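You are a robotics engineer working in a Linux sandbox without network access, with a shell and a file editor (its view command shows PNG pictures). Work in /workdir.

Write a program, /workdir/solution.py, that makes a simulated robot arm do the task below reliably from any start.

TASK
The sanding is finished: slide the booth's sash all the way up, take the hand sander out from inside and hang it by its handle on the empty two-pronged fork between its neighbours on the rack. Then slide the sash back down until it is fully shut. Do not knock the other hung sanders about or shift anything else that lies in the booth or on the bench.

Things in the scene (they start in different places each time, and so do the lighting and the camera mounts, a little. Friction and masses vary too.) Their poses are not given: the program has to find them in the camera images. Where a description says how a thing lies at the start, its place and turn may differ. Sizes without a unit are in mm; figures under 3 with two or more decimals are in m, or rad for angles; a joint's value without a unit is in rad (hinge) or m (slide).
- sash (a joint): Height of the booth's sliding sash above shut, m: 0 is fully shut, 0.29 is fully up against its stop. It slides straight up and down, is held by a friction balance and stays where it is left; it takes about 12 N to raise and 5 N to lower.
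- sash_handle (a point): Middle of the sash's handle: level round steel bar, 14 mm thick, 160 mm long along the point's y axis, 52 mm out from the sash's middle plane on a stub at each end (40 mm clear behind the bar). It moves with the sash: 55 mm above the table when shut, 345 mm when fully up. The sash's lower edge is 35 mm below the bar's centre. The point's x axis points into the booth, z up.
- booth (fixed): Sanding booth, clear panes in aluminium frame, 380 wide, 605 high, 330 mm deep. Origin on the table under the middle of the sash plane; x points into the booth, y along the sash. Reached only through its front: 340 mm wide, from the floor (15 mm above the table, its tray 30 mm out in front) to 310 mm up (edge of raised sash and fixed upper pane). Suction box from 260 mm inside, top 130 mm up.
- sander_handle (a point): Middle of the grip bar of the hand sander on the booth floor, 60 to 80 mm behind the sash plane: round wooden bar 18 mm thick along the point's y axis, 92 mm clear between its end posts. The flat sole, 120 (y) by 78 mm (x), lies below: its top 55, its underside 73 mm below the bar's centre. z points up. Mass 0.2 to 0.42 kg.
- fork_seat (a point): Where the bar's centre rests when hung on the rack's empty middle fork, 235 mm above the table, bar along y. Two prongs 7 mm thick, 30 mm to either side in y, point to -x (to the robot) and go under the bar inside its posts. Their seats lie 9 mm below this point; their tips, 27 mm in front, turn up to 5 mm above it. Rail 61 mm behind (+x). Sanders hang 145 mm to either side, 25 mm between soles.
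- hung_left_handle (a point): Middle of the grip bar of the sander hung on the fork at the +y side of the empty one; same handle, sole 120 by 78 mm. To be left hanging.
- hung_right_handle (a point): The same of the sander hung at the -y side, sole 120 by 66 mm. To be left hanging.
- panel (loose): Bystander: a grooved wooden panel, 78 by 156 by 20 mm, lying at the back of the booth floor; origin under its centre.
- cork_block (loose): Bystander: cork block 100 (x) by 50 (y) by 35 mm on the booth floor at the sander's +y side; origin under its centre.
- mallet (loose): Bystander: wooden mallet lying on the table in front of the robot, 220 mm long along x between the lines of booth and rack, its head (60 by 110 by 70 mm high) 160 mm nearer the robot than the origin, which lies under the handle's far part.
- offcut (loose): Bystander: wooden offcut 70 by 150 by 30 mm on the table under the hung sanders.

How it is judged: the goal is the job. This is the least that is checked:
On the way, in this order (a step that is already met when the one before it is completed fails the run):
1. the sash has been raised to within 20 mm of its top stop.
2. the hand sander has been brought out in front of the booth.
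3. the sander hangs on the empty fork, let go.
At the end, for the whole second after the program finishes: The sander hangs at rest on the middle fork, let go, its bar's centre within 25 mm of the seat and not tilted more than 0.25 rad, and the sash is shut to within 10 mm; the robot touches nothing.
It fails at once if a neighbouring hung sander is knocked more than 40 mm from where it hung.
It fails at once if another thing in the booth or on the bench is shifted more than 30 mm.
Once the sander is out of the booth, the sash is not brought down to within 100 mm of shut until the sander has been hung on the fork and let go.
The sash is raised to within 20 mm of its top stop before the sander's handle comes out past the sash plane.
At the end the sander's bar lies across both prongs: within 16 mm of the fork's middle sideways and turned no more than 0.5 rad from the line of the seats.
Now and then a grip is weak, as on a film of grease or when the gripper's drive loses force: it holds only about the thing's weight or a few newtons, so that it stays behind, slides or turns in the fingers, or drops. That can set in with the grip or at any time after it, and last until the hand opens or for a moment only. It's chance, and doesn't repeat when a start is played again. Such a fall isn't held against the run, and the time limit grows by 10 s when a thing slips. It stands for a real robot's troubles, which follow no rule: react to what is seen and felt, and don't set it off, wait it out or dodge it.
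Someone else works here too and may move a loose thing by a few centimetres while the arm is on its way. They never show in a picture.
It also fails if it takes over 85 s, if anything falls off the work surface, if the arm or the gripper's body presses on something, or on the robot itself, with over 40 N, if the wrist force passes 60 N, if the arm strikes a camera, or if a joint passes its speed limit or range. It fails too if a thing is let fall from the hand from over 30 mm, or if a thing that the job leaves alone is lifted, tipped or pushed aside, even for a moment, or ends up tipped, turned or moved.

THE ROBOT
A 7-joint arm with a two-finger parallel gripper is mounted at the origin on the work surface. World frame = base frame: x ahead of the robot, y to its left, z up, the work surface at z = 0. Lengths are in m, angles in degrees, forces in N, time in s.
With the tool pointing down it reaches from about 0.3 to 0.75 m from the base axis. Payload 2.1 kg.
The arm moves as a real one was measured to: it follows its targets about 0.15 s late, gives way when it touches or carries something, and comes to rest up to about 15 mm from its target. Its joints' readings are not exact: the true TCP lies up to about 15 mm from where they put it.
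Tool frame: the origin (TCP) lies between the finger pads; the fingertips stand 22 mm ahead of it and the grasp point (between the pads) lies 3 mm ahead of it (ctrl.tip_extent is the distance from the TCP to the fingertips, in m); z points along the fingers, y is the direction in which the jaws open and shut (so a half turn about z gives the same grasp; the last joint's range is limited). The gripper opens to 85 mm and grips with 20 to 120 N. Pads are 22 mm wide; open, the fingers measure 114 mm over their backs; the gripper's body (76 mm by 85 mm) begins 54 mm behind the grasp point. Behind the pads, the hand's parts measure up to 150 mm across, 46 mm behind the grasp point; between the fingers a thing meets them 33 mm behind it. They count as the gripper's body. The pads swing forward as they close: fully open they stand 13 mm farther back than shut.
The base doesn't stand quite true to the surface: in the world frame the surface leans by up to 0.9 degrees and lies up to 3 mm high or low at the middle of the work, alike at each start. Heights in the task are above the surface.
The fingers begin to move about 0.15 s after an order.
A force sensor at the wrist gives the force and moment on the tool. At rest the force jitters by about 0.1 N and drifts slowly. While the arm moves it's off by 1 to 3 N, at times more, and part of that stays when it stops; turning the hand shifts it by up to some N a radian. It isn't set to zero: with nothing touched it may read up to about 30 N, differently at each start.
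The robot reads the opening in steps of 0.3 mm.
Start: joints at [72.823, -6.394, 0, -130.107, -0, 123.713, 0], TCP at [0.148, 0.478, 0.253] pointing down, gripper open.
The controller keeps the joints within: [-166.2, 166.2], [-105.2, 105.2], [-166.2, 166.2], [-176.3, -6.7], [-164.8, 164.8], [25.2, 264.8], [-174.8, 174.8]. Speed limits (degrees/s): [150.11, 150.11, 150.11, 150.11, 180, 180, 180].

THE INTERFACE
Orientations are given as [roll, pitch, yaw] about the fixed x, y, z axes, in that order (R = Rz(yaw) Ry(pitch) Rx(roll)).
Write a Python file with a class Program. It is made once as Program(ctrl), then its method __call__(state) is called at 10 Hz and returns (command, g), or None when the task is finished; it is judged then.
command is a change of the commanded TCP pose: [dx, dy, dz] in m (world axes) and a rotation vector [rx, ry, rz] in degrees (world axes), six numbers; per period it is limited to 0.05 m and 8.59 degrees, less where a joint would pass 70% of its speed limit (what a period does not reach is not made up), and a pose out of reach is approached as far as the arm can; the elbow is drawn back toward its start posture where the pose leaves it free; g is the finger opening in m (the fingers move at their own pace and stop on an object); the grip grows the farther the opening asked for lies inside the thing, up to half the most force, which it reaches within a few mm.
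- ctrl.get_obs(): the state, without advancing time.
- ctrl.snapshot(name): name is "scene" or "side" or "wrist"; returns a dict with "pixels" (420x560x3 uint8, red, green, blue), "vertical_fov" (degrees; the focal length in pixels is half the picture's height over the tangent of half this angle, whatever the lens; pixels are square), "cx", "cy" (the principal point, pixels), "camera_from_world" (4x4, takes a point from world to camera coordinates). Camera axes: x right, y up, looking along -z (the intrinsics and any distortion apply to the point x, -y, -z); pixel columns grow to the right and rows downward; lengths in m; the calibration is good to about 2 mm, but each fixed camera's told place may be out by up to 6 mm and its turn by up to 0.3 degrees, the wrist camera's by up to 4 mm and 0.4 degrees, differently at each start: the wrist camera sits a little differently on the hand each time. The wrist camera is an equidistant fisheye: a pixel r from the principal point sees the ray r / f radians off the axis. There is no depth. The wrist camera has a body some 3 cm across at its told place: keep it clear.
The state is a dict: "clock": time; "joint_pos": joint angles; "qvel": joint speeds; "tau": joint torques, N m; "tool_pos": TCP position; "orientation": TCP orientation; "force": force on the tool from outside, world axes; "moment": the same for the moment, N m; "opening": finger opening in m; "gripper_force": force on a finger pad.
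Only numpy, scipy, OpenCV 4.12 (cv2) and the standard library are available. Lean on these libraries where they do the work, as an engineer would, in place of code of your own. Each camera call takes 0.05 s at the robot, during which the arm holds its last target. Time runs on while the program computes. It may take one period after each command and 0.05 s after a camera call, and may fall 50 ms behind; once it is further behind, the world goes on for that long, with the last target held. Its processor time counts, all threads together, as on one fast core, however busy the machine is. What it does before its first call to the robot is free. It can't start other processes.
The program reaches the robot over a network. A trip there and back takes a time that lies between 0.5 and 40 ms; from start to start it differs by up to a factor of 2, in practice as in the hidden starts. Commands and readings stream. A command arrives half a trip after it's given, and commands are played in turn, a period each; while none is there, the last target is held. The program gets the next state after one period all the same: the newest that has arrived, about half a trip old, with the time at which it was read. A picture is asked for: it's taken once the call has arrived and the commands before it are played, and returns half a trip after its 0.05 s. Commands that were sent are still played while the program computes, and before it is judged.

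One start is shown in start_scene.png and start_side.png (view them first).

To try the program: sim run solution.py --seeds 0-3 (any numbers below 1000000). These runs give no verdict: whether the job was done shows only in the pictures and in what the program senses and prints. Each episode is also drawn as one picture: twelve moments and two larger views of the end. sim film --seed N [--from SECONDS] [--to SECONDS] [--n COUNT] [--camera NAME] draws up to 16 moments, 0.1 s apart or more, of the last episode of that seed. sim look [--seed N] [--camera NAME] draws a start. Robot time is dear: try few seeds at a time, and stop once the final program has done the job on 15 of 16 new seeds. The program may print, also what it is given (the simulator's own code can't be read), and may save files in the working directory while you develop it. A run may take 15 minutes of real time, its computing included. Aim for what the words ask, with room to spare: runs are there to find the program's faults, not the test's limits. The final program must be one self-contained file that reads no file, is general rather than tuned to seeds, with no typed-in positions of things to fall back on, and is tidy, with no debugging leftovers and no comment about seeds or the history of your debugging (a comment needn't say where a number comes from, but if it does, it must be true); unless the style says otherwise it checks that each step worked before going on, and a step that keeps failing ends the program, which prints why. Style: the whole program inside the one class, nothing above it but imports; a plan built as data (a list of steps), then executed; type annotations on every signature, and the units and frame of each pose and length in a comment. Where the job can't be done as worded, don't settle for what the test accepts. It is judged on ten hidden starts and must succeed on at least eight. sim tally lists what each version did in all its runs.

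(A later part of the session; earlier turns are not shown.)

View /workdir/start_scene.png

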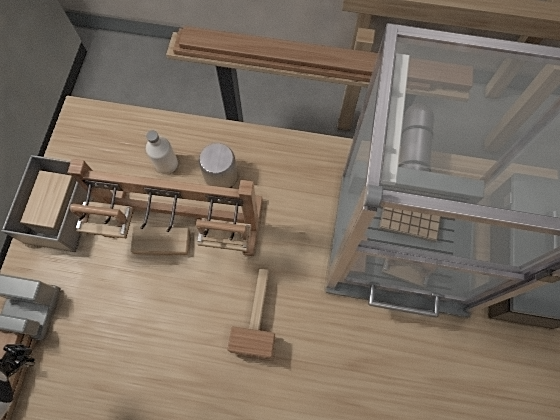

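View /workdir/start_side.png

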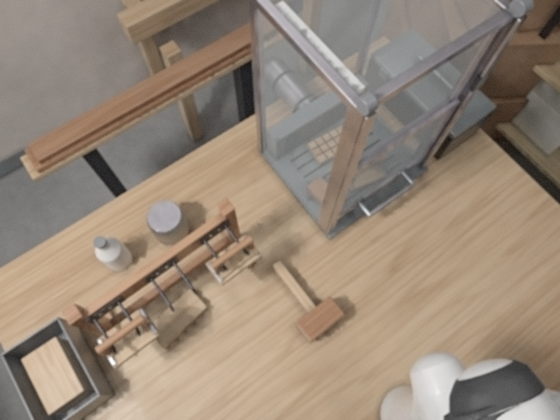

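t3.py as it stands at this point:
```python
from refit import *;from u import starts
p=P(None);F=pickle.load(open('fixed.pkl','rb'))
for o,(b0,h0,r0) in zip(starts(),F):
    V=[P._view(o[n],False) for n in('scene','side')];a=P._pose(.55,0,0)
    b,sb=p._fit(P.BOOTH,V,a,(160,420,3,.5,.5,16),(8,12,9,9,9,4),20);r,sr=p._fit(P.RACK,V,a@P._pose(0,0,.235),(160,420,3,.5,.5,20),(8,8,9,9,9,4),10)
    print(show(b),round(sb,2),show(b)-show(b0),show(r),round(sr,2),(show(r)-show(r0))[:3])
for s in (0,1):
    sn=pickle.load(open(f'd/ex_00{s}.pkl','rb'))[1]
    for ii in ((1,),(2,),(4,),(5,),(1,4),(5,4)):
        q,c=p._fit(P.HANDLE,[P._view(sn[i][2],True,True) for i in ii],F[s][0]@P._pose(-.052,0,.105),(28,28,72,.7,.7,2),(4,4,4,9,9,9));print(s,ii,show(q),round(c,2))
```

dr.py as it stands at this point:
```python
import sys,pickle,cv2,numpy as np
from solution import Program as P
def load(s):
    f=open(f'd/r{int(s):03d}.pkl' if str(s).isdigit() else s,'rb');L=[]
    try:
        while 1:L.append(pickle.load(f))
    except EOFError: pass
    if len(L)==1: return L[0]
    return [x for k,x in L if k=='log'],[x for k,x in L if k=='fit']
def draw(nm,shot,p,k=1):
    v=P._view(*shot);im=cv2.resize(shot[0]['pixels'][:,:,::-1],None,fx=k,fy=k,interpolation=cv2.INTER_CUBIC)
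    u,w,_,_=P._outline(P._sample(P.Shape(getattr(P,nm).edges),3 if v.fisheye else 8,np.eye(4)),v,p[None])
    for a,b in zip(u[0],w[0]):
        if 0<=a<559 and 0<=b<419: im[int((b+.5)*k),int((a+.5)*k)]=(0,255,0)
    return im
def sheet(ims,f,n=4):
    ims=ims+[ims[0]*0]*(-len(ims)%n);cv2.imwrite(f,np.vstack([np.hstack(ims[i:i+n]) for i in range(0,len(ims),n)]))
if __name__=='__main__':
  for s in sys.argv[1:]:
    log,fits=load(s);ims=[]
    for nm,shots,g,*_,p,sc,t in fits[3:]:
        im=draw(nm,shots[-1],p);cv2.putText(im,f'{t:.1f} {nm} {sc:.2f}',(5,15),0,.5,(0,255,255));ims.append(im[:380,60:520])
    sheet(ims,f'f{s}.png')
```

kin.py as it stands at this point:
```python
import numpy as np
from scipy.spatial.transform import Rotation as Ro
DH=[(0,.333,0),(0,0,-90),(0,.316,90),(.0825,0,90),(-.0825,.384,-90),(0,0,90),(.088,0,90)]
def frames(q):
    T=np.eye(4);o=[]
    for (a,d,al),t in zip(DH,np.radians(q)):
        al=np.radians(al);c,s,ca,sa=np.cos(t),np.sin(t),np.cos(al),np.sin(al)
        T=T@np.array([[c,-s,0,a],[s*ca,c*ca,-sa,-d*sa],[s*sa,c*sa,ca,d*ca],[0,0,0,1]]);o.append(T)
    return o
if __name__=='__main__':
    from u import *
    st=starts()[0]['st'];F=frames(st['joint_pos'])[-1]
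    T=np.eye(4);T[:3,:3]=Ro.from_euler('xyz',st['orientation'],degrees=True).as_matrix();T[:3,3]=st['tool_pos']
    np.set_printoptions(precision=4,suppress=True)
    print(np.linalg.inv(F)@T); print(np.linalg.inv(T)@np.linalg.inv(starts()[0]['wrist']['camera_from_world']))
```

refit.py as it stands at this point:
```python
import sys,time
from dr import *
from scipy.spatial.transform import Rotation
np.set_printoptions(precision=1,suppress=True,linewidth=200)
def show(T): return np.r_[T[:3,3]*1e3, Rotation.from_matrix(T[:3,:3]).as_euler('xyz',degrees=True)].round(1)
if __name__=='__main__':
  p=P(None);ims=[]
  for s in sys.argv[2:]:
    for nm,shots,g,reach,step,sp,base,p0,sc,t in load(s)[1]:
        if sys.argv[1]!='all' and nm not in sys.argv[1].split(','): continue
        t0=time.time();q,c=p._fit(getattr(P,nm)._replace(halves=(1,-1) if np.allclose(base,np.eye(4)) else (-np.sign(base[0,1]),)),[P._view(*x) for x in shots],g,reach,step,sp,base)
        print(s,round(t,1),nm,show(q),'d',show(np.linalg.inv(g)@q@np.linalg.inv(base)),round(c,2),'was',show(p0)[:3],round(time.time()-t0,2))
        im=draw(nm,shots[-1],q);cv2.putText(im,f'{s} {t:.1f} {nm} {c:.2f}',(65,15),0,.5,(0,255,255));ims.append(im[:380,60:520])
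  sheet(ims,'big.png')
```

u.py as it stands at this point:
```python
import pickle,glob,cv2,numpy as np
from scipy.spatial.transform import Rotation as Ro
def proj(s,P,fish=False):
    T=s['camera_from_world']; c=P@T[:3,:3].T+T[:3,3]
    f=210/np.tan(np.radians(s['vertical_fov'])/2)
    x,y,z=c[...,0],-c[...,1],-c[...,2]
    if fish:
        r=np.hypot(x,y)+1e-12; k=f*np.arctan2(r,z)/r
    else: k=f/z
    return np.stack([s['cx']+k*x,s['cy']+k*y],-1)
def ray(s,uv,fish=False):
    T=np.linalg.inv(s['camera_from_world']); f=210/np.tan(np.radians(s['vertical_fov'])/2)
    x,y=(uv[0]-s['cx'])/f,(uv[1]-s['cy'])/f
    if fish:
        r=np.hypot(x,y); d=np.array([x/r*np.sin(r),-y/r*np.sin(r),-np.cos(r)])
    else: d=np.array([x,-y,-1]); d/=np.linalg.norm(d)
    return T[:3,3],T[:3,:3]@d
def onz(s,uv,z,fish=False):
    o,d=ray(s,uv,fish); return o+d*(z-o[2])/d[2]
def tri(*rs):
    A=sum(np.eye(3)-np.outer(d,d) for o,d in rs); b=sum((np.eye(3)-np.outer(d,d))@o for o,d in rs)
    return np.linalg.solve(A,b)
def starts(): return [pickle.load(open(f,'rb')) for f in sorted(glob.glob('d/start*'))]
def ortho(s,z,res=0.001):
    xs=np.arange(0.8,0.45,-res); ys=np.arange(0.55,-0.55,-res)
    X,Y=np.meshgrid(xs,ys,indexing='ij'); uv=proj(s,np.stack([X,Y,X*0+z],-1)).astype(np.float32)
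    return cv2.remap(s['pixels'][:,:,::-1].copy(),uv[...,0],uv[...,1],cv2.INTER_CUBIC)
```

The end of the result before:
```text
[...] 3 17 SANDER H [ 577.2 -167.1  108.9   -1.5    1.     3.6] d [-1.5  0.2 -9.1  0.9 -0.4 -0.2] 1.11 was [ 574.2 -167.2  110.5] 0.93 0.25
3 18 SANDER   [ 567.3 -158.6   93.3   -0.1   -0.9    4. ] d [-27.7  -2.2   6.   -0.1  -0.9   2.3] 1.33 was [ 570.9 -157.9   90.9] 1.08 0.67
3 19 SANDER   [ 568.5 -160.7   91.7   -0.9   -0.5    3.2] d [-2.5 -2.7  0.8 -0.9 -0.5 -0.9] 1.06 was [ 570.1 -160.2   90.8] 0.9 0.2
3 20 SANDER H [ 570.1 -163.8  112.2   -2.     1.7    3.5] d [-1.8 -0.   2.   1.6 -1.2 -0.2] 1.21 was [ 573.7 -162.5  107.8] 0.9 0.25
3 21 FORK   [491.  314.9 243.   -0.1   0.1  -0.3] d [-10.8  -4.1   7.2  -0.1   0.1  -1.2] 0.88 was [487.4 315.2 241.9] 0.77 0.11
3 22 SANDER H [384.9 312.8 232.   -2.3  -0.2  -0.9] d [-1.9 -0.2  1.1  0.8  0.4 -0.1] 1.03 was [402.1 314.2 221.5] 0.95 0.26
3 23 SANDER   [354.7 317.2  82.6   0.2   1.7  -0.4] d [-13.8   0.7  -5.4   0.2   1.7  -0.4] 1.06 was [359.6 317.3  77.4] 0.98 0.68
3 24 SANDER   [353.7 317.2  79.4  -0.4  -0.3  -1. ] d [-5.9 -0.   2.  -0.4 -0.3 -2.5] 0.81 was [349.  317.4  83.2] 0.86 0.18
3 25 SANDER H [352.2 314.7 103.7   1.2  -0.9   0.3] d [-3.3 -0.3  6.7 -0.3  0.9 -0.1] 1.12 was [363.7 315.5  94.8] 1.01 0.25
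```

```bash
cd /workdir && export OMP_NUM_THREADS=1; python3 t3.py | cut -c1-220; python3 - <<'E'
from dr import *
from kin import frames
for s in range(4):
    log,_=load(s);out=[]
    for st,*_ in log[::3]:
        if st['joint_pos'][3]<-166:
            h=P._pose(*st['tool_pos'],*st['orientation']);x,y,z=st['tool_pos'];p=np.radians(P._pitch_of(h));c,sn=np.cos(p),np.sin(p)
            sp=np.sqrt((x-.258*c-.088*sn)**2+y*y+(z+.258*sn-.088*c-.333)**2);tr=np.linalg.norm(frames(st['joint_pos'])[4][:3,3]-[0,0,.333])
            out.append(f"{st['clock']:.0f}:{sp*1e3:.0f}/{tr*1e3:.0f}")
    print(s,*out)
E
```

```text
[577.3 223.1  -2.2   0.2   0.1  -4.3] 0.57 [-0.5 -0.4  1.5  0.   0.   0.1] [ 596.9 -238.4  234.7   -0.    -0.1   -0.5] 0.59 [ 0.9  0.3 -1.6]
[ 568.4 -138.3   -2.3    0.2    0.1    4.3] 0.57 [ 1.2  0.4  2.3  0.  -0.2  0. ] [489.2 313.  236.4   0.    0.   -1.9] 0.81 [ 4.2  0.9 -6. ]
[467.9 223.4  -2.8   0.1   0.3  -3.9] 0.59 [-1.2  0.7  1.2 -0.1  0.1 -0.3] [ 486.8 -260.1  234.5    0.    -0.1   -0.3] 0.51 [2.1 0.1 2.5]
[ 534.7 -153.1   -1.    -0.2    0.2    0.9] 0.58 [ 1.   0.1  0.4 -0.1 -0.1 -0.1] [500.2 319.6 236.1  -0.    0.   -0.9] 0.53 [3.8 0.4 0. ]
[510.4 268.2   0.3   0.2   0.2  -3.9] 0.57 [ 0.3  0.1 -0.1  0.   0.   0. ] [ 554.5 -283.1  234.4    0.     0.    -1.5] 0.71 [1.6 1.  2.3]
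[ 471.5 -244.8   -1.3    0.1    0.3   -1.7] 0.52 [-0.1  0.4  1.4  0.   0.   0.1] [523.  282.1 234.4   0.   -0.   -9.6] 0.66 [ 0.8 -0.6  1.7]
[560.7 211.2   0.8   0.1  -0.2  -1. ] 0.56 [ 4.  -0.4 -0.6  0.  -0.4  0.1] [ 491.9 -251.   235.5   -0.    -0.1    1.7] 0.69 [ 1.5 -0.2 -0.4]
[ 540.8 -314.1   -0.4    0.1   -0.1   -2.7] 0.46 [ 1.7 -0.6  1.   0.  -0.2  0. ] [540.8 181.2 233.6  -0.    0.   -8.1] 0.52 [ 0.5 -0.9  7.7]
[490.  320.9   0.7  -0.1  -0.3   2.6] 0.44 [-0.5  0.1 -1.   0.1  0.1  0.2] [ 518.7 -292.7  235.5    0.    -0.    -6.9] 0.55 [ 4.6 -1.1 -4.4]
[ 573.  -252.    -1.9    0.2   -0.2    2.4] 0.52 [ 0.4  0.   2.4 -0.1 -0.2  0.1] [548.9 261.2 234.3   0.    0.    1.2] 0.65 [ 1.1 -0.1  1.2]
[482.7 284.7  -0.5   0.2  -0.   -3. ] 0.45 [ 0.2  0.2 -0.2  0.   0.   0. ] [ 502.8 -246.5  234.5    0.    -0.    -4.7] 0.62 [-0.3  0.5  6.3]
[574.  207.3   0.3   0.    0.6  -4.4] 0.55 [ 1.3  0.6  0.8  0.  -0.1  0. ] [ 592.1 -248.4  234.6    0.    -0.     1.8] 0.62 [1.2 0.5 1.1]
[ 513.4 -204.    -1.4    0.3    0.1   -2.7] 0.65 [ 0.4 -1.   0.3 -0.2 -0.1  0. ] [491.2 247.1 234.7  -0.   -0.1  -1.1] 0.6 [-0.9 -1.3  6.6]
[ 493.6 -153.4   -0.8    0.1    0.3   -2.2] 0.66 [0.2 0.  0.4 0.  0.  0. ] [533.3 304.9 234.7   0.   -0.   -7.7] 0.61 [ 0.5 -0.2  2. ]
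[ 545.6 -186.5   -0.4    0.3   -0.2    3.3] 0.66 [ 8.3 -4.3  0.  -0.5 -0.8 -0.4] [497.7 296.3 235.6  -0.   -0.   12.3] 0.49 [7.6 5.3 0.3]
[589.  191.4  -3.4   0.1  -0.   -4.3] 0.66 [ 0.1 -0.4  1.9  0.  -0.1  0. ] [ 475.2 -265.   233.8   -0.     0.    -1. ] 0.58 [0.5 0.9 5.2]
[ 511.9 -201.5   -1.3    0.2   -0.2   -1.1] 0.55 [-0.9 -0.1  6.7 -0.1 -0.1  0.1] [476.6 279.3 235.6  -0.   -0.    0.2] 0.6 [ 1.7 -2.   0.7]
[580.7 323.1   2.    0.1   0.1  -1.1] 0.47 [ 3.3  1.6 -1.8  0.1 -0.3  0.3] [ 508.1 -281.1  235.5    0.    -0.     1.5] 0.58 [ 4.  -1.3 -8.1]
[ 587.4 -130.9   -2.7    0.3    0.1   -3.8] 0.54 [-0.6  1.5  3.6  0.1 -0.1 -0.2] [502.2 297.3 234.9  -0.   -0.   11.1] 0.72 [ 1.8  0.1 -0.1]
[ 563.5 -212.5   -0.9    0.1    0.2   -3.7] 0.57 [-0.2  0.   1.6  0.  -0.1  0.1] [476.9 247.2 235.8   0.   -0.1  -8.6] 0.58 [ 1.3  0.2 -2.9]
[ 544.4 -301.3   -1.9    0.    -0.1    0.1] 0.5 [-2.   1.7  8.1  0.  -0.2 -0.1] [548.5 275.7 233.8  -0.   -0.    7.1] 0.82 [-0.9 -0.9  4.8]
[580.1 237.5   0.8   0.3   0.1  -3.7] 0.67 [-0.2 -0.3  0.  -0.1  0.   0. ] [ 571.8 -235.   234.6   -0.    -0.    -9.2] 0.59 [-0.9 -0.8  0. ]
[ 579.9 -148.4   -1.6    0.1   -0.     1.5] 0.55 [ 0.2  0.   1.6  0.  -0.1  0.1] [484.  277.2 235.6   0.    0.    9.8] 0.61 [ 3.9  0.9 -2.1]
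[582.6 183.2  -1.    0.1   0.3  -3.7] 0.71 [ 1.1  0.3  1.   0.  -0.1  0. ] [ 508.  -250.2  235.5    0.     0.    -4.6] 0.58 [ 6.5  0.6 -1. ]
0 (1,) [534.1 223.9 126.1   0.1  -0.1  -2.7] 0.93
0 (2,) [531.6 224.3 125.6  -0.    0.2  -2.7] 0.78
0 (4,) [530.4 225.6 121.1  -0.1  -0.2  -2.6] 0.94
0 (5,) [536.4 218.8 127.6   0.1   0.1  -3.3] 0.76
0 (1, 4) [542.7 221.6 115.6  -0.3   0.3  -3.4] 0.69
0 (5, 4) [542.  219.3 112.2  -0.2  -1.3  -3.7] 0.69
1 (1,) [ 518.6 -147.6   58.2    0.     0.2    5.7] 0.72
1 (2,) [ 518.7 -145.9   57.9    0.2    0.     6.1] 0.65
1 (4,) [ 518.3 -146.7   56.3    0.1   -0.3    5.7] 0.74
1 (5,) [ 524.2 -158.9   43.8    0.     0.6    5. ] 0.68
1 (1, 4) [ 519.3 -147.1   55.7    0.1   -0.4    5.8] 0.7
1 (5, 4) [ 518.4 -146.2   55.9   -0.1    0.1    5.4] 0.64
0 21:249/245 21:232/237 22:215/236 22:214/247 22:223/248
1 3:223/243 4:222/246 5:238/256 15:231/229 15:223/216 16:250/242 16:265/255 16:266/254 17:267/255 22:261/243 23:220/229 23:216/243 23:220/250 24:226/248 24:220/236 24:212/229 25:211/228 25:208/224 25:210/219 25:237/232 36:262/238 36:229/219 37:216/217 37:213/218 37:209/217 38:246/252
2 3:281/256 4:268/256 4:233/216 4:227/201 5:230/205 5:233/206 5:232/202 6:228/200 6:229/200 6:237/203 7:258/221 7:278/239 7:293/257 9:291/255 9:280/247 9:274/244 10:271/244 10:273/249 10:277/255 11:277/257 13:264/253 14:259/247 14:246/236 14:219/200 15:220/203
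3 3:220/237 4:202/222 4:211/227 4:221/236 5:220/235 5:220/240 14:205/225 15:229/237 15:238/247 16:250/256 23:229/230 24:229/230 24:229/230 25:245/246 32:228/230 32:229/229 33:229/230 40:246/251 41:229/231 41:229/231 42:229/232 49:232/237 49:229/231 49:229/231 50:233/236 55:257/251 56:219/246
```

```bash
cd /workdir && export OMP_NUM_THREADS=1; cat > t4.py <<'E'
from refit import *;from u import starts
import sol_v5
p=P(None);F=pickle.load(open('fixed.pkl','rb'));O=sol_v5.Program.RACK
a=P._pose(.55,0,.235);axes=[np.arange(-(r//s),r//s+1)*s for r,s in zip((160,420,3,.5,.5,20),(8,8,9,9,9,4))];grid=np.stack(np.meshgrid(*axes),-1).reshape(-1,6);T=p._shifted(a,grid)
for o,(b0,h0,r0) in zip(starts(),F):
    V=[P._view(o[n],False) for n in('scene','side')];near=np.linalg.norm(T[:,:2,3]-r0[:2,3],axis=1)<.03;out=[]
    for S in (O,P.RACK):
        sc=p._score(p._sample(S,30,np.eye(4)),V,T,0);out+=[sc[near].max(),sc[~near].max()]
    print(*[f'{x:.2f}' for x in out])
E
python3 t4.py
```

```text
0.59 0.38 0.43 0.23
0.65 0.41 0.56 0.32
0.49 0.31 0.35 0.26
0.55 0.36 0.39 0.23
0.58 0.41 0.48 0.31
0.60 0.34 0.47 0.27
0.62 0.42 0.47 0.30
0.47 0.34 0.35 0.25
0.49 0.37 0.37 0.27
0.58 0.40 0.41 0.31
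0.58 0.34 0.45 0.26
0.58 0.35 0.45 0.27
0.62 0.38 0.45 0.26
0.57 0.33 0.44 0.26
0.52 0.31 0.38 0.24
0.55 0.40 0.41 0.28
0.64 0.35 0.48 0.26
0.55 0.36 0.43 0.28
0.67 0.35 0.54 0.32
0.50 0.36 0.41 0.29
0.68 0.43 0.56 0.31
0.59 0.40 0.42 0.29
0.50 0.34 0.40 0.24
0.51 0.32 0.41 0.28
```

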